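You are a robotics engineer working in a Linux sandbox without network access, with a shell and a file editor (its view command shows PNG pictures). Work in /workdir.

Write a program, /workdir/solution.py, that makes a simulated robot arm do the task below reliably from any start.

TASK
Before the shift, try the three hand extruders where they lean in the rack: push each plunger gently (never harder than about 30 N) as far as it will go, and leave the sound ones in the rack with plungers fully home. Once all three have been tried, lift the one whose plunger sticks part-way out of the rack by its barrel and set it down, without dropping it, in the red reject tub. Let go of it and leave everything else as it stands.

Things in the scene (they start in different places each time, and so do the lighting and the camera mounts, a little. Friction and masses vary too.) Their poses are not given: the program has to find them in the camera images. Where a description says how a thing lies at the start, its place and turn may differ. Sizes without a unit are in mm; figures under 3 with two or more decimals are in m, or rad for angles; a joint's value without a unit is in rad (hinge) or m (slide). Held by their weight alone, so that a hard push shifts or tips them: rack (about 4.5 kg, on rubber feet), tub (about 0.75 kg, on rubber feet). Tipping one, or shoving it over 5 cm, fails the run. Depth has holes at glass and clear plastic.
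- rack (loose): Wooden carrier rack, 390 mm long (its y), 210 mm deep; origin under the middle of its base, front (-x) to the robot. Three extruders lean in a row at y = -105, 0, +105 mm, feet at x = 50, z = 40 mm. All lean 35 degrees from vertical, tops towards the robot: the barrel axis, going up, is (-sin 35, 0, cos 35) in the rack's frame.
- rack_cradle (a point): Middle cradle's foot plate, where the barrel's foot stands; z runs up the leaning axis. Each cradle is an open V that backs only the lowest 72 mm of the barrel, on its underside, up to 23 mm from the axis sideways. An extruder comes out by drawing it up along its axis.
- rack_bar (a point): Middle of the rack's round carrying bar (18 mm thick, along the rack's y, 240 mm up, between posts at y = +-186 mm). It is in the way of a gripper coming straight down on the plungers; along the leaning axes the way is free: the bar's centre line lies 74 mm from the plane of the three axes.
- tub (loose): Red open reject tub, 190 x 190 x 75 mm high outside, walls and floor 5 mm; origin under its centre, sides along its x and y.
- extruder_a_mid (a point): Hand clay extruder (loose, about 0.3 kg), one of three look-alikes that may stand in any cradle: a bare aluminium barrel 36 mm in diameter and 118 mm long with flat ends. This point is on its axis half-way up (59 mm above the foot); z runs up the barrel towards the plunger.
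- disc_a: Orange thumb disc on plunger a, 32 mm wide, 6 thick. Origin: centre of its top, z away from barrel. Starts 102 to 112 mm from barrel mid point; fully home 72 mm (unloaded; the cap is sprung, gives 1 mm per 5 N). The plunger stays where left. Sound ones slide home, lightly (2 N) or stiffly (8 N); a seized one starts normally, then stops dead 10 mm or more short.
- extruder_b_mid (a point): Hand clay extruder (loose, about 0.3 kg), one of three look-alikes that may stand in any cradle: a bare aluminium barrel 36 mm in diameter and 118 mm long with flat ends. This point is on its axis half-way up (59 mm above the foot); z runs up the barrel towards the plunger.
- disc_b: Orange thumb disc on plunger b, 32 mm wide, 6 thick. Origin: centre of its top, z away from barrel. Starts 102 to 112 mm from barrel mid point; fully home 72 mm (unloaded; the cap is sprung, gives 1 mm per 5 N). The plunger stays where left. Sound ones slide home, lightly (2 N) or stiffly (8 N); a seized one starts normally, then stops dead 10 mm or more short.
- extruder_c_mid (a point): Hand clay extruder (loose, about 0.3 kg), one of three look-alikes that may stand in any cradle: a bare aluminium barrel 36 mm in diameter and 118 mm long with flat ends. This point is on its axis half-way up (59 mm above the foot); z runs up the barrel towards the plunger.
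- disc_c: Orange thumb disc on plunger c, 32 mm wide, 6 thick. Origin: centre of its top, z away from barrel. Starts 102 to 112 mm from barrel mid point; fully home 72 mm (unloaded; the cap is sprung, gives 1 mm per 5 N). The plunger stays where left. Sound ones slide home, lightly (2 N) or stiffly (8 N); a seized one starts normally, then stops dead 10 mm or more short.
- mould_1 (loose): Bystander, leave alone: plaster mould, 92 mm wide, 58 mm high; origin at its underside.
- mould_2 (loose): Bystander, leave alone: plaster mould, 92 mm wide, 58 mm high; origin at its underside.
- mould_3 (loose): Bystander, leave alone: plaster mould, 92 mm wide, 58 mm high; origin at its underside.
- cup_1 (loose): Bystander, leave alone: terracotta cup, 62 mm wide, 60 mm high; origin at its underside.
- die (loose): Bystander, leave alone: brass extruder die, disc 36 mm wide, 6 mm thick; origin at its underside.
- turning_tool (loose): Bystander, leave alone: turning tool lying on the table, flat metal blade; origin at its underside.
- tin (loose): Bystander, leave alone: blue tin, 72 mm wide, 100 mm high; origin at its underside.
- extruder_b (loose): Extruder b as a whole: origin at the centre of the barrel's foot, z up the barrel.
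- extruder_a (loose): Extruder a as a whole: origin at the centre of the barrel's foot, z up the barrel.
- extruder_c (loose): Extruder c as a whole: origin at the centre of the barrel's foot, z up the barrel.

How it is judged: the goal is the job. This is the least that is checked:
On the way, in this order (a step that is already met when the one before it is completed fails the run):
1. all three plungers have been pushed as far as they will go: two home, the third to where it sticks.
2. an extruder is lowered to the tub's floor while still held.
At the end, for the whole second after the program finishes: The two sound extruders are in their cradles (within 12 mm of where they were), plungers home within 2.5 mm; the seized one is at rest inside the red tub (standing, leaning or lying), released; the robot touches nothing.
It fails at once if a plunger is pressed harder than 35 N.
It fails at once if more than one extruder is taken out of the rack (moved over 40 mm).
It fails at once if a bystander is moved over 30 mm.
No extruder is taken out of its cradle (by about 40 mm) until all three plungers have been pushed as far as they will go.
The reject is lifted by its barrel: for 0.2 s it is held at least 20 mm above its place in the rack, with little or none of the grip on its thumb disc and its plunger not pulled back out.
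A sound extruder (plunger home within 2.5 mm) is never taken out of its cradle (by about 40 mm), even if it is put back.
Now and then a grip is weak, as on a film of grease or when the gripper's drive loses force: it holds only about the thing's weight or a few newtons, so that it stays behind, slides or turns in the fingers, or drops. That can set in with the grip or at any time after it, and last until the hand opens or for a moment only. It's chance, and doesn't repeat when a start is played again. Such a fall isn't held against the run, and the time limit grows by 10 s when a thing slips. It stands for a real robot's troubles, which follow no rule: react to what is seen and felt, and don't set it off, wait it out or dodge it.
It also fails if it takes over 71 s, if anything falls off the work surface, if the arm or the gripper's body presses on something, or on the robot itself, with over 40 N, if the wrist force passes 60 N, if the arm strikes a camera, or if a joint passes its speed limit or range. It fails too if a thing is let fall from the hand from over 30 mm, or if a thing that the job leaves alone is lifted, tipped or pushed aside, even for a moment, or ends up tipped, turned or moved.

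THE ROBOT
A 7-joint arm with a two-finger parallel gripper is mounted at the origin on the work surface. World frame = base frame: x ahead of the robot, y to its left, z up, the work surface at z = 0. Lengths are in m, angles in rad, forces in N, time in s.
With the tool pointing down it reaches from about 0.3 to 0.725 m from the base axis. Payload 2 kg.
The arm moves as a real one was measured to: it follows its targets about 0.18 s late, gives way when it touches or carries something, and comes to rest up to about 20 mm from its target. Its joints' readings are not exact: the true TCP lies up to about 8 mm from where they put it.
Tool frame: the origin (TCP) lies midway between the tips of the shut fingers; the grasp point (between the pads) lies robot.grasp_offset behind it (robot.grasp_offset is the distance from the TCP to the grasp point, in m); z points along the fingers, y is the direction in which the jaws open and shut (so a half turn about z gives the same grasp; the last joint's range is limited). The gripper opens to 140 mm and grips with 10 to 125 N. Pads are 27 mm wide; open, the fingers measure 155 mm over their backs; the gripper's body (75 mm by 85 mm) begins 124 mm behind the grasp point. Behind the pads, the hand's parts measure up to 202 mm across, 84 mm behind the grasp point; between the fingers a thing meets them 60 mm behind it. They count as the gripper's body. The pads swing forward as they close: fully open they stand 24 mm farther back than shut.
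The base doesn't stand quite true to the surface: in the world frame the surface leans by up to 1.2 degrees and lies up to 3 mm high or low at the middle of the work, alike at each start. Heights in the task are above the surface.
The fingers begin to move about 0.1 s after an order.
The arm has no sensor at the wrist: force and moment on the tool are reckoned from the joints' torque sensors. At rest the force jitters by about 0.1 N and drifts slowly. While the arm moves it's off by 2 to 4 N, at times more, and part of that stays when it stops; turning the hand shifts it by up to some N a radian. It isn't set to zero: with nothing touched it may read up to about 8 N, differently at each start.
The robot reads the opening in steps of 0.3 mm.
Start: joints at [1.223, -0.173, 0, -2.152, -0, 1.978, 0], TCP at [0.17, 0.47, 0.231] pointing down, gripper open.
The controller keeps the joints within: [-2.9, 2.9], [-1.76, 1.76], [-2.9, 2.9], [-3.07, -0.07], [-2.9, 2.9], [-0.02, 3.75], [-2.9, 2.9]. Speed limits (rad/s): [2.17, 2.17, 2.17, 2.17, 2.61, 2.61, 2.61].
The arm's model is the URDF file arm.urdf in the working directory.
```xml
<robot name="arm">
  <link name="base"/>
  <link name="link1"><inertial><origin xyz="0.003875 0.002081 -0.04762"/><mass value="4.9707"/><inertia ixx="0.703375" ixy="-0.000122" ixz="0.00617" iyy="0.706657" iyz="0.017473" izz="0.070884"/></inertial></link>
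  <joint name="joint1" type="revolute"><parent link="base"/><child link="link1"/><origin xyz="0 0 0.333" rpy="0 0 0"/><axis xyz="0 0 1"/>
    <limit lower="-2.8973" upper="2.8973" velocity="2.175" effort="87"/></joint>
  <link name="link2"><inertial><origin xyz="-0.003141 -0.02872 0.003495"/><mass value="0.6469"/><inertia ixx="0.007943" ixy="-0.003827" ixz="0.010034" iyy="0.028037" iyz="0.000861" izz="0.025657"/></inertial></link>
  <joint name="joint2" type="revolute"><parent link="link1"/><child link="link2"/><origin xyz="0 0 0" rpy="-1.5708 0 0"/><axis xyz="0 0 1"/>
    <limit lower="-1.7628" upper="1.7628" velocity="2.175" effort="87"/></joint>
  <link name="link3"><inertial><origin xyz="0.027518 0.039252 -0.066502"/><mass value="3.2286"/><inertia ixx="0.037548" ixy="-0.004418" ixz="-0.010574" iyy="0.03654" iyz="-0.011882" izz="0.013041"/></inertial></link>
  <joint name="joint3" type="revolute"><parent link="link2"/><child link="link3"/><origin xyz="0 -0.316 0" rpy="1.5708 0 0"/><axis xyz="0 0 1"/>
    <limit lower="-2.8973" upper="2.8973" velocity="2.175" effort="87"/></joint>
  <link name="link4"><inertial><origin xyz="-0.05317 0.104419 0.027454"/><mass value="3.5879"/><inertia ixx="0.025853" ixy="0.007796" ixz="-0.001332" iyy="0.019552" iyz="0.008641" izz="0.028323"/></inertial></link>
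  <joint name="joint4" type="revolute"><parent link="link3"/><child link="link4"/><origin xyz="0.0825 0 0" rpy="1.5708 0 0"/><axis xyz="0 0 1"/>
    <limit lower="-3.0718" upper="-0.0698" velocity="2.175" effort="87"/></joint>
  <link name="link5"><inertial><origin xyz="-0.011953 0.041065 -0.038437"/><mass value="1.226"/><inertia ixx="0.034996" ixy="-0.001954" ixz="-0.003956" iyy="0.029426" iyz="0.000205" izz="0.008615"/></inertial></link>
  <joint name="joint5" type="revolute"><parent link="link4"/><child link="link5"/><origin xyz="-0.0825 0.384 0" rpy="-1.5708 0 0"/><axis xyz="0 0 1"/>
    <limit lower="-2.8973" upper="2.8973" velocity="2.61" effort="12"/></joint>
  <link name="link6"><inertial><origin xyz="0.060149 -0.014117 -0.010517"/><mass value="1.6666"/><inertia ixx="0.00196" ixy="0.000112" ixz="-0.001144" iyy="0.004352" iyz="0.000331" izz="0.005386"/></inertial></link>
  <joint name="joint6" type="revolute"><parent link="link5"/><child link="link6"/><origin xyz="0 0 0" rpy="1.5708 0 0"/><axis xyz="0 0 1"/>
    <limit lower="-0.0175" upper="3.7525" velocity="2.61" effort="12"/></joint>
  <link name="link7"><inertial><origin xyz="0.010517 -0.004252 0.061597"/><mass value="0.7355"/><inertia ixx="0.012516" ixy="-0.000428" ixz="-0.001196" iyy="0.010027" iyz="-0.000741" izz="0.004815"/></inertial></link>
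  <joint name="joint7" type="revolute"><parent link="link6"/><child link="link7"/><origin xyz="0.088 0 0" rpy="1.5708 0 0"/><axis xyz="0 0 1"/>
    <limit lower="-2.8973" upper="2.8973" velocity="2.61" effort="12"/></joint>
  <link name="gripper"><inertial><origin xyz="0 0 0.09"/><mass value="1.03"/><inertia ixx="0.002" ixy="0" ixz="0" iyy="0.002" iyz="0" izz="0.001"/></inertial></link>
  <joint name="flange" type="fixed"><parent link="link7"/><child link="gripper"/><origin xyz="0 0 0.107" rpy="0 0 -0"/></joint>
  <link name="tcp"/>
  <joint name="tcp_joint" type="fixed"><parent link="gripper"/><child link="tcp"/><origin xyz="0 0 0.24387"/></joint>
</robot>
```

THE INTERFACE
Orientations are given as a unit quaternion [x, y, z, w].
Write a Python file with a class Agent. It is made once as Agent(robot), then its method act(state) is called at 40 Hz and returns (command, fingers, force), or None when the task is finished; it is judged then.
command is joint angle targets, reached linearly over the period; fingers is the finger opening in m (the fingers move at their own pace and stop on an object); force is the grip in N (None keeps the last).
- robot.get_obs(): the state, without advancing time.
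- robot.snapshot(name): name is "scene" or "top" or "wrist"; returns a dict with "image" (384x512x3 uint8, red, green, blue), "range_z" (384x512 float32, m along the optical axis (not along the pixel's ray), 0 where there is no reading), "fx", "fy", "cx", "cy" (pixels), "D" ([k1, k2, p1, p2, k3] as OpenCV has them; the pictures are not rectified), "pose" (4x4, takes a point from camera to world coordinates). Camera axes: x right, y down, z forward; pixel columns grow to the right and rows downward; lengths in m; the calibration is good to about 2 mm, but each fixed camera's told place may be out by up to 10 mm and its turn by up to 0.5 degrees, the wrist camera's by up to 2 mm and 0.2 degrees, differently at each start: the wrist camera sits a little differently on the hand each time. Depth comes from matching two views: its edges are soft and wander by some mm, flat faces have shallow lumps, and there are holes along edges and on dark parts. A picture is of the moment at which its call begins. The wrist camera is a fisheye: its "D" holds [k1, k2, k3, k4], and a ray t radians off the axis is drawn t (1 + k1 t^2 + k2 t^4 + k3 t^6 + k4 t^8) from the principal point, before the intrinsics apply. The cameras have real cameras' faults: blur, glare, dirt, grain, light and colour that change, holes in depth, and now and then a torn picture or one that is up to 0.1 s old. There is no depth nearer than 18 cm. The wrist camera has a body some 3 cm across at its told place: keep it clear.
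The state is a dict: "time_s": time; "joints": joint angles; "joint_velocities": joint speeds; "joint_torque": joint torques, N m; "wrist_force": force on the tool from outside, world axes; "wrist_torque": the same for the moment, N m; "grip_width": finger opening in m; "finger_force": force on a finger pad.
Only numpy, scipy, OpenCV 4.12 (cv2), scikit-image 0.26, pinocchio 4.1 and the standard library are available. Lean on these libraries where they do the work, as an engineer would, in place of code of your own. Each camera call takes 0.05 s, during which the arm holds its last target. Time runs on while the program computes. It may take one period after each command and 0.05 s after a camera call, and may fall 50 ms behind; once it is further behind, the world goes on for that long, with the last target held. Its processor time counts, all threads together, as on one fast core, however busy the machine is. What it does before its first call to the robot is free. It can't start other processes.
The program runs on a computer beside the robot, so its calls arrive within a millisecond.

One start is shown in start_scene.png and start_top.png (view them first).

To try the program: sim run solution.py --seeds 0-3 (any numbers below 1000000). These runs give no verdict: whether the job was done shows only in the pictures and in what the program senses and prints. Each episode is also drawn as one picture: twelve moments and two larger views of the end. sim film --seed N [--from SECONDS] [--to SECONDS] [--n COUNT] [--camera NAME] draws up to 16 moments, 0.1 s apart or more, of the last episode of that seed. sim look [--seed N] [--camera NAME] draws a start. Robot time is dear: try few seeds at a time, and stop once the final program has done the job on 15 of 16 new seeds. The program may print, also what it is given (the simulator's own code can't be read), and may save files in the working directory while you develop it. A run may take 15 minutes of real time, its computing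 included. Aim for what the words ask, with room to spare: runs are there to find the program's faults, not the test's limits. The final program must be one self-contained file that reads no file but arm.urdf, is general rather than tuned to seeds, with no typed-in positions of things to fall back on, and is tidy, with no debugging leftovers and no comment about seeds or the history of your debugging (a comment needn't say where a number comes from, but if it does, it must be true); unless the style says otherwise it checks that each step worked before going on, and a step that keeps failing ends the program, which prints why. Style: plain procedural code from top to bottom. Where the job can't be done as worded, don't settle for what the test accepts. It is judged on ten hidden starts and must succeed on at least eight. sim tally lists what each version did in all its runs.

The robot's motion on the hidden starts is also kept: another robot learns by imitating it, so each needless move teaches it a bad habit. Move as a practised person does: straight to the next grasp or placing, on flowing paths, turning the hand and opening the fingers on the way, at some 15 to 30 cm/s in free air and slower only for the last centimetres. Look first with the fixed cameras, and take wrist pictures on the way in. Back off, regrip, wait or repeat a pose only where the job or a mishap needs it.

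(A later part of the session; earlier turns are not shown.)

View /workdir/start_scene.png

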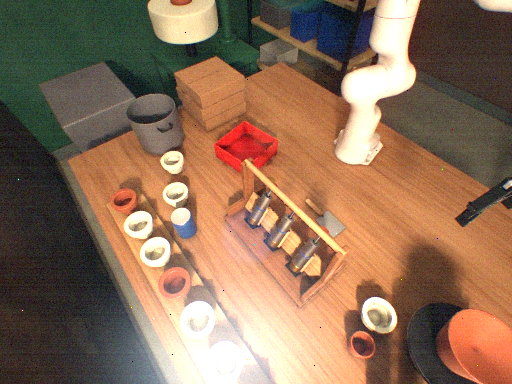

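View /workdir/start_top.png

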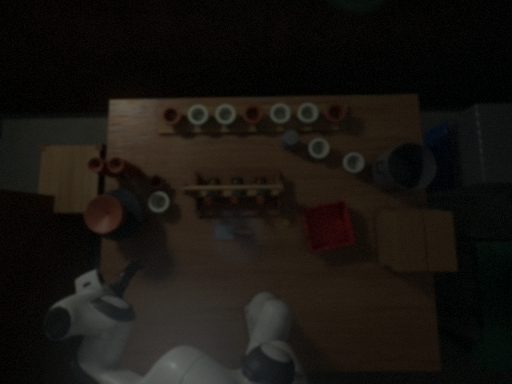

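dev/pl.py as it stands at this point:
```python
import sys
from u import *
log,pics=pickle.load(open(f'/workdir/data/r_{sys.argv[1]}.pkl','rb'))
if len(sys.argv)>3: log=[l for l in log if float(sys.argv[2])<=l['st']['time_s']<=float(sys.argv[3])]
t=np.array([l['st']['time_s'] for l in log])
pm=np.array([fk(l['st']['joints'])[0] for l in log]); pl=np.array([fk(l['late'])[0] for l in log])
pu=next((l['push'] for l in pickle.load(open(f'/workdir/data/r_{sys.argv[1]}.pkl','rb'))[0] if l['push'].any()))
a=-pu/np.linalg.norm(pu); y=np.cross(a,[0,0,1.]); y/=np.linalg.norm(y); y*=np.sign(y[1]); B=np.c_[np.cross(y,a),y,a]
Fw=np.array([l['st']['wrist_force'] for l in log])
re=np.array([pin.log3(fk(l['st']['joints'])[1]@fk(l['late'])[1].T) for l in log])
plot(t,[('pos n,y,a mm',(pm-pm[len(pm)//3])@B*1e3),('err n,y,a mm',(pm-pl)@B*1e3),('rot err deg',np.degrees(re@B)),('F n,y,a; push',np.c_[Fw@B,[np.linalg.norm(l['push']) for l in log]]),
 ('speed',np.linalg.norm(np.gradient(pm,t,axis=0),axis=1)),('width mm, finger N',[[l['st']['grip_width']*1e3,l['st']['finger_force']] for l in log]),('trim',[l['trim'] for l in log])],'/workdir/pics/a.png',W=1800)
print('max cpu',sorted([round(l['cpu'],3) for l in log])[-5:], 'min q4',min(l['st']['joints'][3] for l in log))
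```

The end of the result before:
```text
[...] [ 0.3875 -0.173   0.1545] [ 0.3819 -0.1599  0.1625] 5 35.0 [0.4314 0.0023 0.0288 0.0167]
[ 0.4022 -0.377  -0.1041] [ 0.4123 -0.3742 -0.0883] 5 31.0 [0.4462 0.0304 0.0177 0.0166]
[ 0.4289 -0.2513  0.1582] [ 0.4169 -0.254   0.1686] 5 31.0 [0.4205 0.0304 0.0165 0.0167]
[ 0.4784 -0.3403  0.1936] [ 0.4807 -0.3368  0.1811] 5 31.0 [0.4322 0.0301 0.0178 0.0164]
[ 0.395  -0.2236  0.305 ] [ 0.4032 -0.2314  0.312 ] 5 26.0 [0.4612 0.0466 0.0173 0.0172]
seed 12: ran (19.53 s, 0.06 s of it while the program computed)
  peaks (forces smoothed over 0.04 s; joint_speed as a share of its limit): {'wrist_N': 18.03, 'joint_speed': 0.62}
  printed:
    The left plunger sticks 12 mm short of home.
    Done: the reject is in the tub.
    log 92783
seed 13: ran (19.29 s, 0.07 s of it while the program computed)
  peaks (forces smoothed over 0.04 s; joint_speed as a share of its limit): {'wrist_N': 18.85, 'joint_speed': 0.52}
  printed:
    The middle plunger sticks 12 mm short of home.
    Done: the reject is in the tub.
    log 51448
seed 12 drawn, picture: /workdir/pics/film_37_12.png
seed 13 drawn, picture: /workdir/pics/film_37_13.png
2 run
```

```bash
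cd /workdir/dev; python pl.py 92783
```

View /workdir/pics/a.png

```bash
cd /workdir; cat solution.py
```

```text
max cpu [0.013, 0.015, 0.016, 0.021, 0.186] min q4 -2.65805213378098
```

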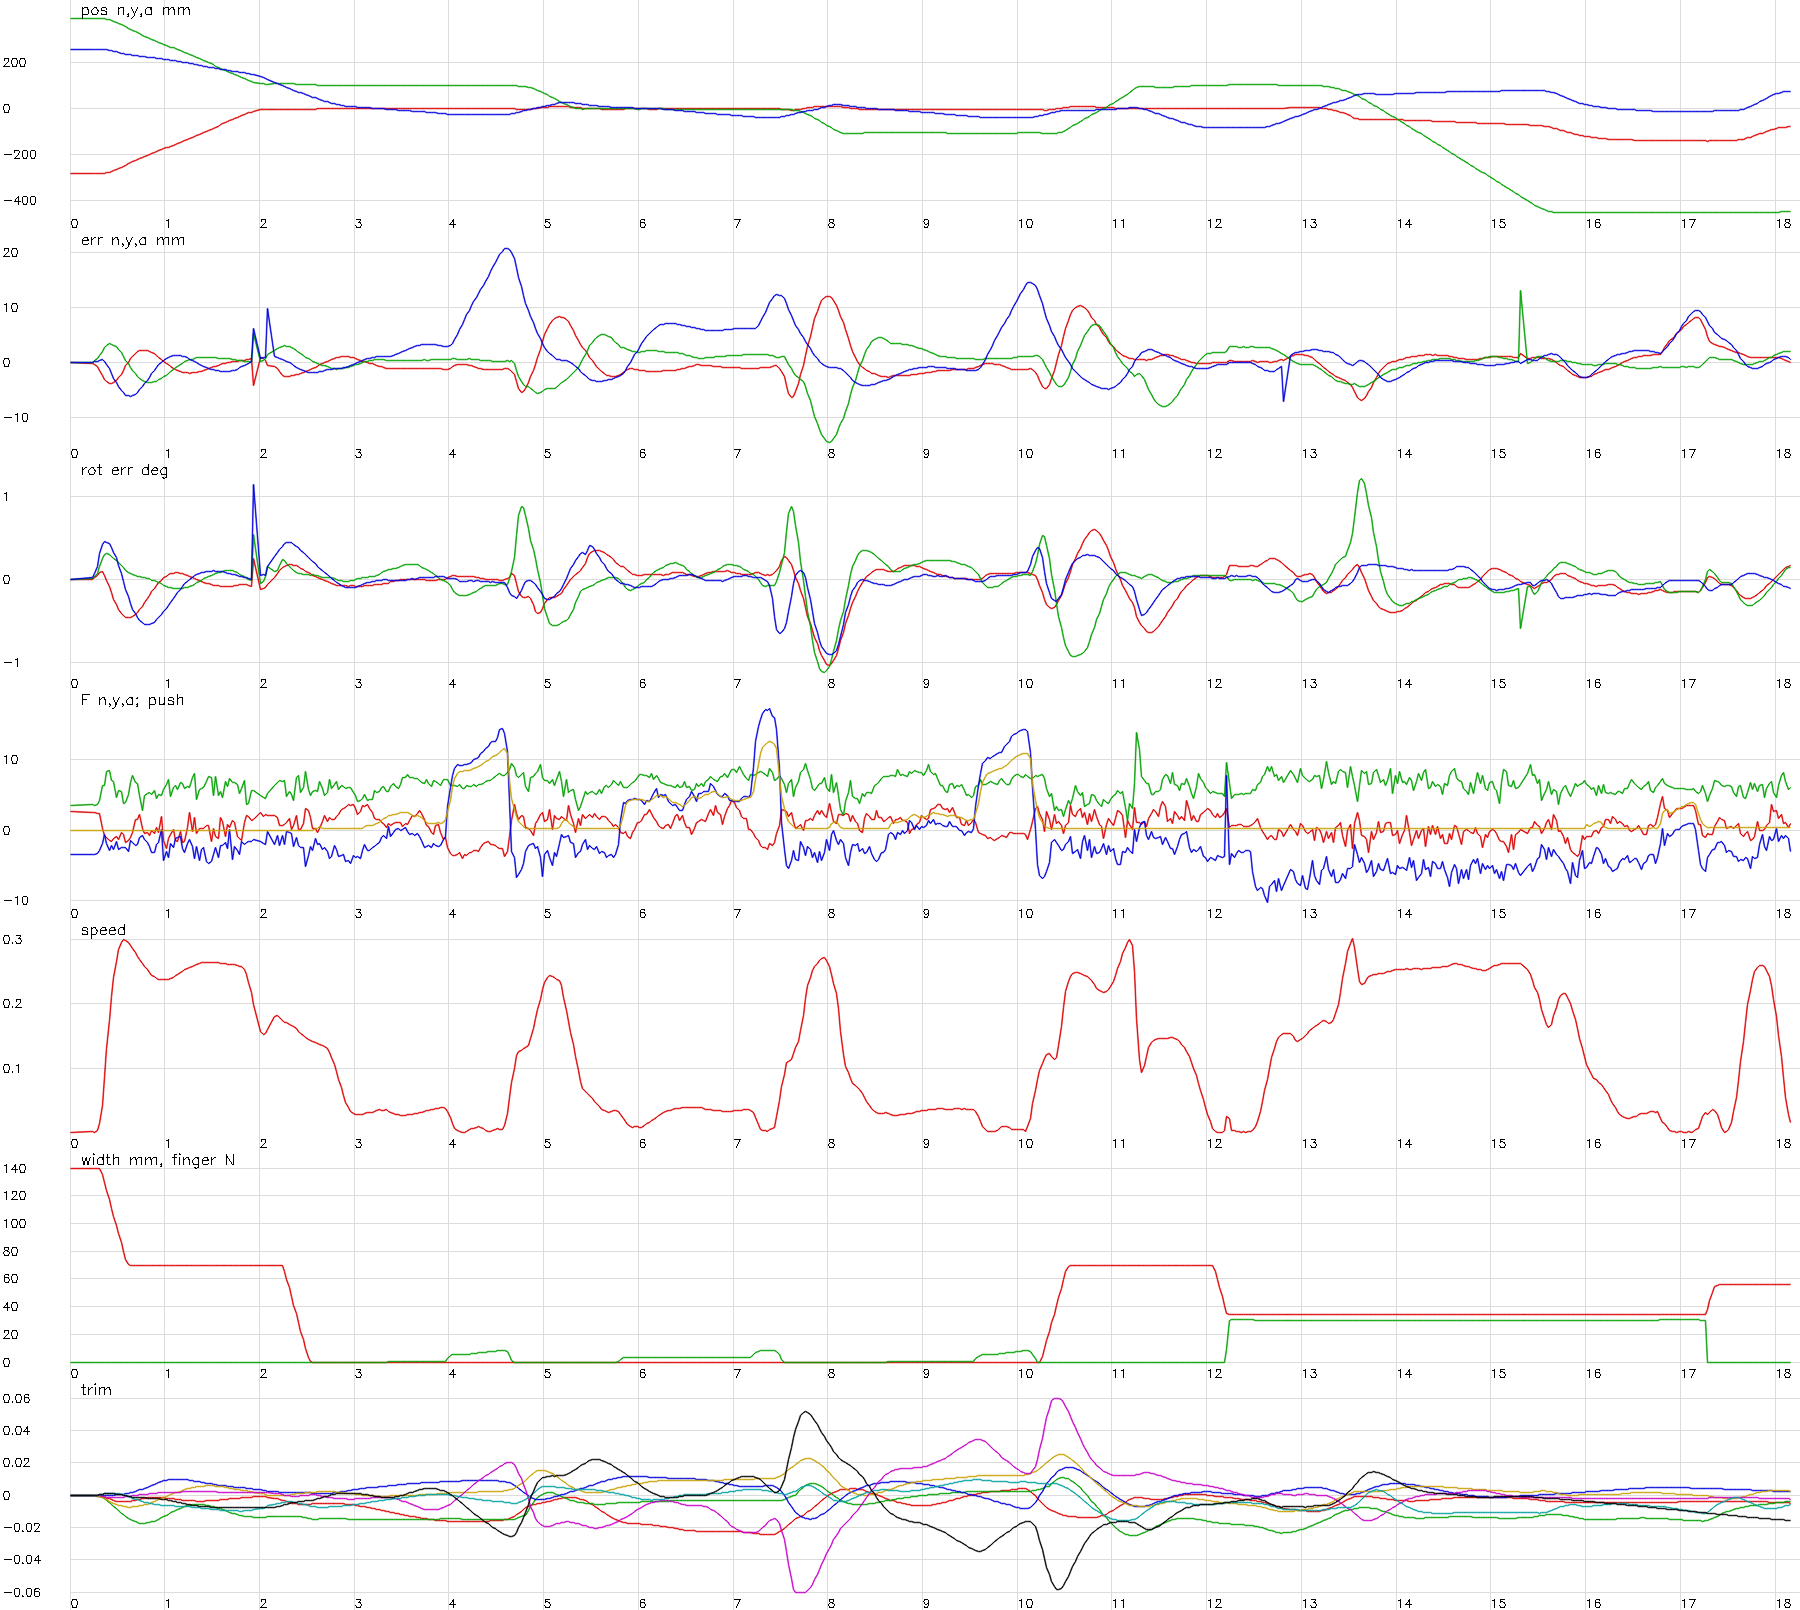

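```text
"""Try the three extruders in the rack, then stand the seized one in the red tub.

The job is the generator `job` at the end of the file: it reads from top to bottom and yields
one arm command per control period. Units are m, rad, N and s.
"""
from collections import deque
from itertools import product
from types import SimpleNamespace

import cv2
import numpy as np
import pinocchio as pin
from scipy.optimize import least_squares
from scipy.spatial import cKDTree
from scipy.spatial.transform import Rotation

# The things. Lengths along an extruder are counted from the foot of its barrel.
LEAN = np.radians(35)
CRADLE_PITCH = 0.105
FOOT_X, FOOT_Z = 0.050, 0.040
BAR_HEIGHT, POST_Y = 0.240, 0.186
BARREL_LENGTH, BARREL_RADIUS = 0.118, 0.018
DISC_RADIUS, DISC_HOME, DISC_START = 0.016, 0.131, 0.166
CAP_STIFFNESS = 5000.0
EXTRUDER_WEIGHT = 3.0
TUB_WALL = 0.0925                       # from the tub's centre to the middle of a wall
TUB_FLOOR = 0.005

# The arm gives way like springs in its joints and at its flange; these match its recorded moves.
DT = 0.025
JOINT_STIFFNESS = np.diag([40.0, 30, 50, 25, 35, 25, 10])
JOINT_DAMPING = np.diag([4.0, 6, 5, 5, 3, 2, 1])
FLANGE_STIFFNESS = np.diag([400.0, 400, 400, 15, 15, 15])
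FLANGE_DAMPING = np.diag([37.0, 37, 37, 2, 2, 2])
JOINT_FRICTION = np.array([0.5, 1.1, 0.8, 0.9, 0.75, 0.5, 0.45])
DELAY = 0.08                            # the lag that is left once these are allowed for
PAD_HALF_WIDTH = 0.0135

# How the arm moves.
FAST, NEAR, TURN_RATE, JOINT_SPEED = 0.26, 0.14, 0.9, 1.5
SMOOTHING = np.hanning(18)[1:-1]        # rounds the corners, starts and stops of every path
TRIM_RATE = 3.0                         # 1/s, integral action on the joint error
TWIST_COST = np.array([0, 0, 1.0, 0, 0.2, 0, 0])
ELBOW_LIMIT = -2.93

# How the job is done.
PUSH_FORCE = 16.0                       # twice what a stiff plunger needs, half of what is allowed
TOUCH_FORCE = 5.0
GRIP_FORCE = 30.0
GRIP_OPENING, NARROW_OPENING = 0.070, 0.056
GRIP_HEIGHT = 0.082                     # of the fingertips on the barrel: just above the cradle
ON_BARREL, ON_DISC = 0.0325, 0.027      # least finger openings with these between the pads

MODEL = pin.buildModelFromUrdf("arm.urdf")
DATA = MODEL.createData()
TCP, FLANGE = MODEL.getFrameId("tcp"), MODEL.getFrameId("gripper")
JOINT_LOW = MODEL.lowerPositionLimit + 0.08
JOINT_HIGH = MODEL.upperPositionLimit - [0.08, 0.08, 0.08, 0.7, 0.08, 0.08, 0.08]   # elbow stays bent
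UP = np.array([0.0, 0.0, 1.0])


class Failure(Exception):
    """A step did not work and cannot be put right."""


class Slip(Exception):
    """The extruder is not in the fingers as it should be."""


# ---------------------------------------------------------------- kinematics

def unit(v):
    return v / np.linalg.norm(v)


def tool_pose(q):
    pin.framesForwardKinematics(MODEL, DATA, q)
    return DATA.oMf[TCP].translation.copy(), DATA.oMf[TCP].rotation.copy()


def jacobian(q, frame):
    return pin.computeFrameJacobian(MODEL, DATA, q, frame, pin.LOCAL_WORLD_ALIGNED)


def solve_joints(q, pos, rot, rounds=3):
    """The joints next to q that put the tool at a pose, with the arm twisted as little as may be."""
    for _ in range(rounds):
        p, r = tool_pose(q)
        left, gains, right = np.linalg.svd(jacobian(q, TCP))
        step = (np.r_[pos - p, pin.log3(rot @ r.T)] @ left * gains / (gains ** 2 + 1e-4)) @ right[:6]
        idle = right[6]
        step -= idle * (idle @ (TWIST_COST * (q + step))) / (idle @ (TWIST_COST * idle) + 0.3)
        q = np.clip(q + step / max(1.0, abs(step).max() / 0.1), JOINT_LOW, JOINT_HIGH)
    return q


def reachable(arm, pos, rot):
    q = solve_joints(arm.q, pos, rot, 40)
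    return min(*(q - JOINT_LOW), *(JOINT_HIGH - q)) > 0.03


def tool_rotation(pointing, jaws):
    """Fingers along `pointing`, opening as nearly as possible along `jaws`."""
    x = unit(np.cross(jaws, pointing))
    return np.column_stack([x, np.cross(pointing, x), pointing])


# ---------------------------------------------------------------- motion

def make_arm(robot, state):
    q = np.array(state["joints"])
    pos, rot = tool_pose(q)
    return SimpleNamespace(
        robot=robot, state=state, pos=pos, rot=rot, opening=state["grip_width"],
        trail=deque([(pos, rot)] * len(SMOOTHING), maxlen=len(SMOOTHING)),
        q=q, speed=np.zeros(7), trim=np.zeros(7), past=deque([(state["time_s"], q)], maxlen=8),
        forces=deque(maxlen=10), push=np.zeros(3), load=0.0, carried=0.0, least_width=None,
        rays={}, mount=None)


def tip(arm):
    """Where the joint readings put the TCP."""
    return tool_pose(np.array(arm.state["joints"]))[0]


def due_joints(arm):
    """Where the joints should be by now, given that the arm follows late."""
    times, joints = zip(*arm.past)
    now = arm.state["time_s"] - DELAY
    return np.array([np.interp(now, times, joint) for joint in np.transpose(joints)])


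def tick(arm):
    """One control period towards the smoothed reference pose (arm.pos, arm.rot)."""
    arm.trail.append((arm.pos, arm.rot))
    positions, rotations = zip(*arm.trail)
    pos = np.average(positions, axis=0, weights=SMOOTHING)
    rot = Rotation.from_matrix(rotations).mean(SMOOTHING).as_matrix()
    speed = (solve_joints(arm.q, pos, rot) - arm.q) / DT
    speed /= max(1.0, abs(speed).max() / JOINT_SPEED)
    q = arm.q + speed * DT
    tool, flange = jacobian(q, TCP), jacobian(q, FLANGE)
    compliance = np.linalg.inv(JOINT_STIFFNESS + flange.T @ FLANGE_STIFFNESS @ flange)

    # Lead the target by as much as inertia, damping, friction and the load hold the arm back.
    arm.carried += 0.12 * (arm.load - arm.carried)
    lead = compliance @ (pin.crba(MODEL, DATA, q) @ (speed - arm.speed) / DT
                         + (JOINT_DAMPING + flange.T @ FLANGE_DAMPING @ flange) @ speed
                         + JOINT_FRICTION * np.tanh(speed / 0.03)
                         + tool[:3].T @ (arm.carried * UP))
    error = due_joints(arm) - arm.state["joints"]
    if np.linalg.norm(arm.push) > 0.5:
        # Give way along the push only; left alone, the fingertips would also be bent aside.
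        direction = unit(arm.push)
        way = solve_joints(q, pos, rot) - solve_joints(q, pos - 0.01 * direction, rot)
        along = np.outer(way / 0.01, direction @ tool[:3])
        bend = compliance @ tool[:3].T @ arm.push
        lead += bend - along @ bend
        error -= along @ error
        arm.push = 0.65 * arm.push
    arm.trim = np.clip(arm.trim + TRIM_RATE * DT * error, -0.06, 0.06)

    # The periods lost to a picture are skipped, so that the hand keeps its pace.
    now = arm.state["time_s"]
    clock = max(arm.past[-1][0] + DT, now - DT)
    arm.past.append((clock, q))
    arm.q, arm.speed = q, speed
    if clock > now + DT / 2:
        yield np.clip(q + lead + arm.trim, JOINT_LOW - 0.05, JOINT_HIGH + 0.05), arm.opening, GRIP_FORCE
        arm.forces.append(np.array(arm.state["wrist_force"]))
    if arm.least_width and arm.state["grip_width"] < arm.least_width:
        arm.least_width = None
        raise Slip("the barrel slipped from the fingers")


def hold(arm, seconds):
    for _ in range(round(seconds / DT)):
        yield from tick(arm)


def move(arm, pos, rot=None, speed=FAST):
    """Lead the reference straight to a pose. The arm trails it, so moves flow into each other."""
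    start, start_rot = arm.pos, arm.rot
    turn = np.zeros(3) if rot is None else pin.log3(rot @ start_rot.T)
    seconds = max(np.linalg.norm(pos - start) / speed, np.linalg.norm(turn) / TURN_RATE, DT)
    for part in np.linspace(0, 1, round(seconds / DT) + 1)[1:]:
        arm.pos = start + part * (pos - start)
        arm.rot = pin.exp3(part * turn) @ start_rot
        yield from tick(arm)


def press(arm, direction, speed, force, free, reach, back=0.0):
    """Advance along `direction` until the tip has stopped against `force`, then ease off.

    The force reading is zeroed up to the point `free`, before which nothing should be in the way.
    Returns where the tip stopped, or None if it passed the point `reach`. The reference is left
    `back` short of the tip.
    """
    zero = np.mean(arm.forces, axis=0)
    track = deque([tip(arm)], maxlen=5)

    def feel():
        felt = (zero - np.mean(list(arm.forces)[-3:], axis=0)) @ direction
        arm.push = max(felt, 0.6) * direction
        return felt

    stop = None
    while stop is None and max((track[-1] - reach) @ direction, (arm.pos - reach) @ direction - 0.06) < 0:
        arm.pos = arm.pos + speed * DT * direction
        yield from tick(arm)
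        track.append(tip(arm))
        felt = feel()
        if (track[-1] - free) @ direction < 0 and felt < 4.0:
            zero = np.mean(arm.forces, axis=0)
        stalled = (track[-1] - track[0]) @ direction < 0.4 * speed * (len(track) - 1) * DT
        held_back = (tool_pose(due_joints(arm))[0] - track[-1]) @ direction
        if (stalled and felt > force) or felt > force + 5.0 or held_back > 0.032:
            stop = track[-1]
    arm.pos = arm.pos - ((arm.pos - track[-1]) @ direction + back) * direction
    for _ in range(6):
        yield from tick(arm)
        feel()
    return stop


# ---------------------------------------------------------------- seeing

def look(arm, camera, in_hand=False):
    """A picture as points, in the world or in the tool's frame, with their colours."""
    shot = arm.robot.snapshot(camera)
    depth = shot["range_z"].ravel()
    if camera not in arm.rays:
        rows, columns = shot["range_z"].shape
        pixels = np.dstack(np.meshgrid(np.arange(columns), np.arange(rows))).reshape(-1, 1, 2)
        matrix = np.array([[shot["fx"], 0, shot["cx"]], [0, shot["fy"], shot["cy"]], [0, 0, 1]])
        undistort = cv2.fisheye.undistortPoints if camera == "wrist" else cv2.undistortPoints
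        flat = undistort(pixels.astype(np.float32), matrix, np.array(shot["D"], float))[:, 0]
        arm.rays[camera] = np.c_[flat, np.ones(len(flat), np.float32)]
    pose = np.array(shot["pose"])
    if camera == "wrist" and arm.mount is None:
        pos, rot = tool_pose(np.array(arm.state["joints"]))
        arm.mount = pin.SE3(rot, pos).inverse().homogeneous @ pose
    arm.state = arm.robot.get_obs()
    if in_hand:
        pose = arm.mount
    seen = np.flatnonzero(depth > 0)
    points = (arm.rays[camera][seen] * depth[seen, None]) @ pose[:3, :3].T + pose[:3, 3]
    return points, shot["image"].reshape(-1, 3)[seen]


def in_reach(points):
    return (points[:, 0] > 0.2) & (points[:, 0] < 0.8) & (abs(points[:, 1]) < 0.6)


def fit_table(points):
    """The work surface as (a, b, c) in z = a x + b y + c."""
    low = points[in_reach(points) & (abs(points[:, 2]) < 0.03)][::7]
    if len(low) < 300:
        return None
    terms = np.c_[low[:, :2], np.ones(len(low))]
    on = np.ones(len(low), bool)
    for tolerance in (0.012, 0.007, 0.005, 0.004):
        plane = np.linalg.lstsq(terms[on], low[on, 2], rcond=None)[0]
        on = abs(terms @ plane - low[:, 2]) < tolerance
    return plane


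def table_z(table, points):
    return points[..., :2] @ table[:2] + table[2]


def clusters(xy, gap, least):
    """Index arrays of the groups of at least `least` points lying more than `gap` apart."""
    if len(xy) < least:
        return []
    cells = ((xy - xy.min(axis=0)) / 0.004).astype(int)
    grid = np.zeros(cells.max(axis=0) + 1, np.uint8)
    grid[tuple(cells.T)] = 1
    size = round(gap / 0.004)
    labels = cv2.connectedComponents(cv2.dilate(grid, np.ones((size, size))))[1][tuple(cells.T)]
    return [np.flatnonzero(labels == n) for n in np.flatnonzero(np.bincount(labels) >= least)]


def find_bar(points):
    """The rack's (x, y, yaw) from its carrying bar. The points' z is their height."""
    high = points[abs(points[:, 2] - BAR_HEIGHT) < 0.022, :2]
    for group in clusters(high, 0.04, 80):
        middle = high[group].mean(axis=0)
        along, across = np.linalg.svd(high[group] - middle, full_matrices=False)[2]
        along = along * np.sign(along[1])
        first, last = np.percentile((high[group] - middle) @ along, [1, 99])
        if abs(last - first - 2 * POST_Y) < 0.04 and np.std(high[group] @ across) < 0.012:
            return np.r_[middle + along * (first + last) / 2, np.arctan2(-along[0], along[1])]
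    return None


def find_tub(points, colours):
    """The tub's (x, y, yaw): square walls fitted round the reddest patch of its size."""
    low = points[:, 2] < 0.09
    points, colours = points[low], colours[low].astype(float) + 8
    redness = np.log(colours[:, 0] / colours[:, 1])
    redness -= np.median(redness)
    corner = points[:, :2].min(axis=0)
    cells = tuple(((points[:, :2] - corner) / 0.01).astype(int).T)
    red, count = np.zeros((2, cells[0].max() + 1, cells[1].max() + 1))
    np.add.at(red, cells, redness)
    np.add.at(count, cells, 1)
    patch = cv2.blur(red / np.maximum(count, 1), (17, 17), borderType=cv2.BORDER_CONSTANT)
    guess = corner + 0.01 * (np.array(np.unravel_index(patch.argmax(), patch.shape)) + 0.5)

    near = np.linalg.norm(points[:, :2] - guess, axis=1) < 0.16
    walls = points[near & (points[:, 2] > 0.025) & (redness > patch.max() / 3), :2]
    if len(walls) < 60 or np.linalg.eigvalsh(np.cov(walls.T))[0] < 0.035 ** 2:
        return None

    def off_wall(pose):
        c, s = np.cos(pose[2]), np.sin(pose[2])
        return abs((walls - pose[:2]) @ [[c, -s], [s, c]]).max(axis=1) - TUB_WALL

    fit = min((least_squares(off_wall, [*guess, yaw], loss="cauchy", f_scale=0.005, max_nfev=15)
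               for yaw in (-0.4, 0.4)), key=lambda result: result.cost)
    return fit.x if np.mean(abs(fit.fun) < 0.012) > 0.7 else None


def make_rack(table, x, y, yaw):
    """The rack's axes. `lean` holds as columns: off the cradles, along the row, up the barrels."""
    up = unit(np.r_[-table[:2], 1.0])
    back = unit(np.cross([-np.sin(yaw), np.cos(yaw), 0.0], up))
    row = np.cross(up, back)
    axis = np.cos(LEAN) * up - np.sin(LEAN) * back
    origin = np.array([x, y, table_z(table, np.array([x, y]))])
    feet = [origin + FOOT_X * back + FOOT_Z * up + side * CRADLE_PITCH * row for side in (1, 0, -1)]
    return SimpleNamespace(origin=origin, up=up, back=back, row=row, axis=axis, feet=np.array(feet),
                           lean=np.column_stack([np.cross(row, axis), row, axis]))


def survey(arm):
    """The rack, the tub and all points lower than the rack's bar, from the two fixed cameras."""
    look(arm, "wrist")                  # while the arm is still, to note how this camera is mounted
    for attempt in range(4):
        tables, bars, tubs, scene = [], [], [], []
        for camera in ("top", "scene"):
            points, colours = look(arm, camera)
            table = fit_table(points)
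            if table is None:
                continue
            scene.append(points[abs(points[:, 2] - 0.08) < 0.12])
            points[:, 2] -= table_z(table, points)
            keep = in_reach(points) & (points[:, 2] > -0.02)
< truncated lines 350-513 >
...NEAR)
    stop = yield from press(arm, -rack.axis, 0.035, PUSH_FORCE, free=aim + 0.007 * rack.axis,
                            reach=aim - 0.055 * rack.axis, back=0.015)
    if stop is None:
        raise Failure("the fingers found no stop where a plunger should be")
    travel = (disc - stop) @ rack.axis + PAD_HALF_WIDTH * slant - PUSH_FORCE / CAP_STIFFNESS
    return disc - travel * rack.axis


def try_plungers(arm, rack, discs):
    """Push all three. Returns the discs' tops and which of them stands proud of the other two."""
    tops, to_push = discs.copy(), [0, 1, 2]
    for allowed_spread in (0.004, 0.006):
        for n in to_push:
            tops[n] = yield from push_plunger(arm, rack, tops[n])
        ends = (tops - rack.feet) @ rack.axis
        low, middle, high = np.argsort(ends)
        if ends[middle] - ends[low] < allowed_spread and ends[high] - ends[middle] > 0.006:
            return tops, high
        print("The plungers' stops do not single one out; pushing the two highest again.")
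        to_push = sorted([middle, high], reverse=True)
    raise Failure("the plungers did not end with two home and one short")


# ---------------------------------------------------------------- moving the reject

def close_on_barrel(arm):
    """Shut the fingers as the hand comes to rest, check the grip and take up the weight."""
    yield from hold(arm, 0.25)
    arm.opening = 0.0
    yield from hold(arm, 0.375)
    if not ON_BARREL < arm.state["grip_width"] < 0.038 or arm.state["finger_force"] < GRIP_FORCE / 3:
        raise Slip("the fingers did not close firmly on the barrel")
    arm.load = EXTRUDER_WEIGHT


def let_go(arm, opening):
    arm.load, arm.least_width, arm.opening = 0.0, None, opening
    yield from hold(arm, 0.2)


def take_from_rack(arm, rack, foot, length):
    """Grip the barrel and draw it up its axis. Returns its (foot, axis) in the tool's frame."""
    height = max(GRIP_HEIGHT, length - 0.072)           # keeps the disc clear of the palm
    grip = foot + height * rack.axis
    arm.opening = GRIP_OPENING
    if abs((grip - arm.pos) @ rack.row) > 0.05:
        yield from move(arm, arm.pos + 0.015 * rack.axis)
        yield from move(arm, foot + (length + 0.03) * rack.axis)
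    else:
        yield from move(arm, foot + (length + 0.015) * rack.axis, speed=NEAR)
        yield from hold(arm, 0.1)
    yield from move(arm, grip + 0.015 * rack.axis, speed=NEAR)
    yield from move(arm, grip, speed=0.08)
    yield from close_on_barrel(arm)
    held = (foot - grip) @ rack.hand, rack.axis @ rack.hand

    out = unit(rack.axis + 0.04 * rack.lean[:, 0])      # just off the cradle, so as not to drag
    try:
        arm.least_width = ON_BARREL
        yield from move(arm, grip + 0.065 * out, speed=NEAR)
        if (held[0] - find_held(arm, held, length)[0]) @ held[1] > 0.010:
            raise Slip("the barrel slid in the fingers")
        yield from move(arm, grip + 0.100 * out, speed=0.18)
    except Slip:
        arm.least_width = None
        lifted = (tip(arm) + rack.hand @ find_held(arm, held, length)[0] - foot) @ rack.axis
        if lifted > 0.02 and arm.state["grip_width"] > ON_DISC:     # too high to let go of
            yield from hold(arm, 0.45)
            yield from press(arm, -out, 0.04, TOUCH_FORCE, free=arm.pos - 0.005 * out, reach=grip)
        raise
    arm.least_width = ON_DISC
    return held


def placing_pose(arm, rack, tub, held, upright):
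    """The tool's pose with the extruder on the middle of the tub's floor, standing or lying."""
    foot, axis = held
    if upright:
        rot = Rotation.align_vectors(rack.up, arm.rot @ axis)[0].as_matrix() @ arm.rot
        return tub.floor - rot @ foot, rot
    in_tool = tool_rotation(axis, np.array([0.0, 1.0, 0.0]))
    diagonals = [tub.turn @ unit([x, y, 0.0]) for x in (1, -1) for y in (1, -1)]
    rots = [tool_rotation(diagonal, side * np.cross(UP, diagonal)) @ in_tool.T
            for diagonal in diagonals for side in (1, -1)]
    rot = max((rot for rot in rots if rot[2, 2] < 0), key=lambda rot: rot[:, 1] @ -rack.row)
    return tub.floor + BARREL_RADIUS * UP - rot @ (foot + DISC_START / 2 * axis), rot


def carry_to_tub(arm, rack, tub, held, length):
    """Out to the front, round the rack's post and over the tub. Returns the placing pose."""
    place, rot = placing_pose(arm, rack, tub, held, upright=True)
    above = place + 0.115 * rack.up
    side = np.sign((above - rack.origin) @ rack.row)
    front = arm.pos - 0.065 * rack.back + 0.035 * side * rack.row + 0.012 * rack.up
    yield from move(arm, front, pin.exp3(0.45 * pin.log3(rot @ arm.rot.T)) @ arm.rot)
    if (above - rack.origin) @ rack.back > -0.10:
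        corner = rack.origin - 0.10 * rack.back + side * (POST_Y + 0.045) * rack.row
        yield from move(arm, np.r_[corner[:2], above[2]], rot)
    yield from move(arm, above, rot)
    seen = find_held(arm, held, length)
    if np.linalg.norm(seen[0] - held[0]) > 0.010:
        print("The barrel has shifted in the fingers; allowing for it.")
        place, rot = placing_pose(arm, rack, tub, seen, upright=True)
    return place, rot


def set_down(arm, rack, tub, place, rot):
    """Lower the extruder until the floor carries it, let go, draw back and see that it is there."""
    yield from move(arm, place + 0.05 * rack.up, rot, speed=0.2)
    yield from move(arm, place + 0.014 * rack.up, speed=0.1)
    stop = yield from press(arm, -rack.up, 0.03, TOUCH_FORCE, free=place + 0.01 * rack.up,
                            reach=place - 0.012 * rack.up)
    if stop is None:
        print("The floor was reached without a firm stop; the barrel must be sliding on the pads.")
    yield from let_go(arm, NARROW_OPENING)
    yield from move(arm, arm.pos - max(0.06, tub.floor[2] + 0.19 - arm.pos[2]) * rot[:, 2])
    yield from hold(arm, 0.4)
    for _ in range(3):
        points = look(arm, "wrist")[0]
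        points = points[abs(points[:, 2] - tub.floor[2] - 0.09) < 0.07]
        if in_tub(tub, points, 0.025).sum() > 150:
            return
    raise Slip("the extruder is not seen in the tub")


# ---------------------------------------------------------------- after a slip

def back_in_cradle(arm, rack, foot, length):
    """Look whether the reject is in its cradle; if so, see that its plunger is in to its stop."""
    top = foot + length * rack.axis
    if np.linalg.norm(np.cross(tip(arm) - top, rack.axis)) > 0.06:
        return False
    yield from move(arm, top + 0.04 * rack.axis - 0.04 * rack.hand[:, 2], rack.hand, speed=NEAR)
    yield from hold(arm, 0.4)
    for _ in range(3):
        disc = find_disc(look(arm, "wrist")[0], rack, top + 0.015 * rack.axis, 0.036)
        if disc is not None and np.linalg.norm(np.cross(disc - top, rack.axis)) < 0.018:
            if (disc - top) @ rack.axis > 0.003:
                yield from push_plunger(arm, rack, disc)
            return True
    return False


def search(arm, rack, tub, scene):
    """Look down for the fallen reject, nearest places first, until it is seen at rest.

    Returns its barrel's (middle, axis) and the points of everything seen standing on the table.
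    """
    height = rack.origin[2] + 0.31
    down = tool_rotation(-UP, -rack.row)
    side = np.clip((arm.pos - rack.origin) @ rack.row, -CRADLE_PITCH, CRADLE_PITCH)
    yield from move(arm, arm.pos - max(0.0, height - 0.05 - arm.pos[2]) * arm.rot[:, 2])
    views = [(arm.pos, down), (tub.floor, down),
             (rack.origin - 0.12 * rack.back - 0.15 * rack.row, down),
             (rack.origin - 0.12 * rack.back + 0.15 * rack.row, down),
             (rack.origin + 0.06 * rack.back + side * rack.row, pin.exp3(-0.4 * rack.row) @ down)]
    standing = []
    for spot, rot in sorted(views, key=lambda view: np.linalg.norm((view[0] - arm.pos)[:2])):
        yield from move(arm, np.r_[spot[:2], height], rot)
        last = None
        for _ in range(8):
            yield from hold(arm, 0.45)
            points = look(arm, "wrist")[0]
            table = fit_table(points)
            if table is None:
                continue
            heights = points[:, 2] - table_z(table, points)
            keep = (heights > 0.012) & (heights < 0.27) & (off_line(points, arm.pos, UP)[1] < 0.4)
            eye = arm.pos + arm.rot @ arm.mount[:3, 3]
            barrel = find_barrel(points[keep & (heights < 0.17)], eye, scene)
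            if barrel and last and np.linalg.norm(barrel[0] - last[0]) < 0.004:
                return *barrel, np.vstack(standing + [points[keep]])
            if not barrel and not last:
                standing.append(points[keep])
                break
            last = barrel
    raise Failure("the fallen extruder is nowhere to be seen")


def plan_pick(arm, rack, middle, axis, points):
    """The reachable grip on a fallen barrel that leaves the hand the most room, or None.

    Returns the tool's position and rotation, and where it starts from, higher than the rack.
    """
    along, away = off_line(points, middle, axis)
    points = points[(away > BARREL_RADIUS + 0.006) | (abs(along) > 0.12)][::3]
    level = -rack.row if axis[2] > 0.97 else unit(np.cross(axis, UP))
    level = level if level @ rack.row < 0 else -level
    grips = []                                              # (position, rotation, awkwardness)
    if axis[2] > 0.65:                                      # lengthwise, over the disc
        for turn in np.radians(np.arange(-90, 90, 15)):
            jaws = unit(np.cross(np.cross(axis, pin.exp3(turn * axis) @ level), axis))
            for pointing in (-axis, -unit(2 * axis + UP)):
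                grips.append((middle + (GRIP_HEIGHT - BARREL_LENGTH / 2) * axis,
                              tool_rotation(unit(np.cross(np.cross(jaws, pointing), jaws)), jaws),
                              abs(turn)))
    if axis[2] < 0.75:                                      # crosswise
        for roll, pitch in product(np.radians([0, -15, 15, -30, 30]), np.radians([0, -20, 20, -35, 35])):
            rot = pin.exp3(roll * axis) @ tool_rotation(pin.exp3(pitch * level) @ -UP, level)
            depth = 0.015 * (1 - abs(roll) - abs(pitch) / 2)
            if abs(rot[:, 2] @ axis) < 0.6:
                grips += [(middle + shift * axis + depth * rot[:, 2], rot,
                           abs(roll) + abs(pitch) + 15 * abs(shift))
                          for shift in (0.0, -0.015, 0.015, -0.03, 0.03)]

    def in_the_way(pos, rot, margin):
        x, y, z = ((points - pos) @ rot).T
        thick = np.interp(-z, [0.06, 0.12, 0.14, 0.18, 0.20], [0.014, 0.022, 0.043, 0.043, 0.10])
        wide = np.interp(-z, [0.0, 0.055, 0.10], [0.037, 0.042, 0.085])
        return np.sum((z < 0) & (abs(x) < thick + margin) & (abs(y) < wide + margin))

    grips = [grip for grip in grips if in_the_way(*grip[:2], 0.0) < 15]
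    for pos, rot, _ in sorted(grips, key=lambda grip: in_the_way(*grip[:2], 0.008) + 10 * grip[2]):
        start = pos + (rack.origin[2] + 0.28 - pos[2]) / rot[2, 2] * rot[:, 2]
        if reachable(arm, pos, rot) and reachable(arm, start, rot):
            return pos, rot, start
    return None


def pick_up(arm, rack, tub, middle, axis, points):
    """Pick the fallen reject up and bring it over the tub. Returns the placing pose."""
    inside = in_tub(tub, middle, 0.0) and (axis[2] > 0.95 or middle[2] < tub.floor[2] + 0.03)
    plan = plan_pick(arm, rack, middle, axis, points)
    if plan is None:
        raise Failure("there is no room to grip the extruder where it fell"
                      + (", in the tub" if inside else ""))
    grip, rot, clear = plan
    pointing = rot[:, 2]
    arm.opening = NARROW_OPENING
    yield from move(arm, clear, rot)
    yield from move(arm, grip - 0.07 * pointing)
    yield from move(arm, grip - 0.025 * pointing, speed=0.1)
    yield from press(arm, pointing, 0.04, 2 * TOUCH_FORCE, free=grip - 0.02 * pointing, reach=grip)
    yield from close_on_barrel(arm)
    arm.least_width = ON_DISC
    if inside:
        grip = arm.pos
        yield from move(arm, grip + 0.05 * rack.up, speed=NEAR)
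        return grip, rot
    upright = axis @ pointing < -0.8
    along, away = off_line(points, middle, axis)
    beyond_ends = along[(away < BARREL_RADIUS) & (abs(abs(along) - 0.09) < 0.025)]
    if not upright and beyond_ends.sum() < 0:               # the plunger is at the other end
        axis = -axis
    held = (middle - BARREL_LENGTH / 2 * axis - tip(arm)) @ rot, axis @ rot
    place, placing_rot = placing_pose(arm, rack, tub, held, upright)
    yield from move(arm, grip - 0.04 * pointing, speed=NEAR)
    yield from move(arm, clear)
    yield from move(arm, np.r_[clear[:2], place[2] + 0.28])
    yield from move(arm, place + 0.28 * UP, placing_rot)
    return place, placing_rot


# ---------------------------------------------------------------- the job

def job(arm):
    rack, tub, scene = survey(arm)
    rack.hand = working_rotation(arm, rack)
    discs = yield from approach_discs(arm, rack)
    tops, seized = yield from try_plungers(arm, rack, discs)

    # The two discs now at home show how far off the fixed cameras were, as the arm reckons.
    sound_feet = np.delete(tops, seized, axis=0) - DISC_HOME * rack.axis
    offset = np.mean(sound_feet - np.delete(rack.feet, seized, axis=0), axis=0)
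    rack.origin += offset
    tub.floor += offset
    length = (tops[seized] - rack.feet[seized] - offset) @ rack.axis
    foot = tops[seized] - length * rack.axis
    scene += offset
    scene[off_line(scene, foot, rack.axis)[1] < 0.03, 2] = rack.origin[2]    # its place will be free
    print(f"The {('left', 'middle', 'right')[seized]} plunger sticks "
          f"{1000 * (length - DISC_HOME):.0f} mm short of home.")

    in_cradle = True
    for _ in range(4):
        try:
            if in_cradle:
                held = yield from take_from_rack(arm, rack, foot, length)
                place, rot = yield from carry_to_tub(arm, rack, tub, held, length)
            else:
                middle, axis, points = yield from search(arm, rack, tub, scene)
                place, rot = yield from pick_up(arm, rack, tub, middle, axis, points)
            yield from set_down(arm, rack, tub, place, rot)
            print("Done: the reject is in the tub.")
            return
        except Slip as reason:
            print(f"At {arm.state['time_s']:.1f} s {reason}.")
            yield from let_go(arm, GRIP_OPENING)
            in_cradle = in_cradle and (yield from back_in_cradle(arm, rack, foot, length))
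    raise Failure("the reject keeps slipping")


class Agent:
    def __init__(self, robot):
        self.robot = robot
        self.arm = self.steps = None

    def act(self, state):
        if self.arm is None:
            self.arm = make_arm(self.robot, state)
            self.steps = job(self.arm)
        self.arm.state = state
        try:
            return next(self.steps, None)
        except Failure as reason:
            print(f"Stopped: {reason}.")
            return None
```

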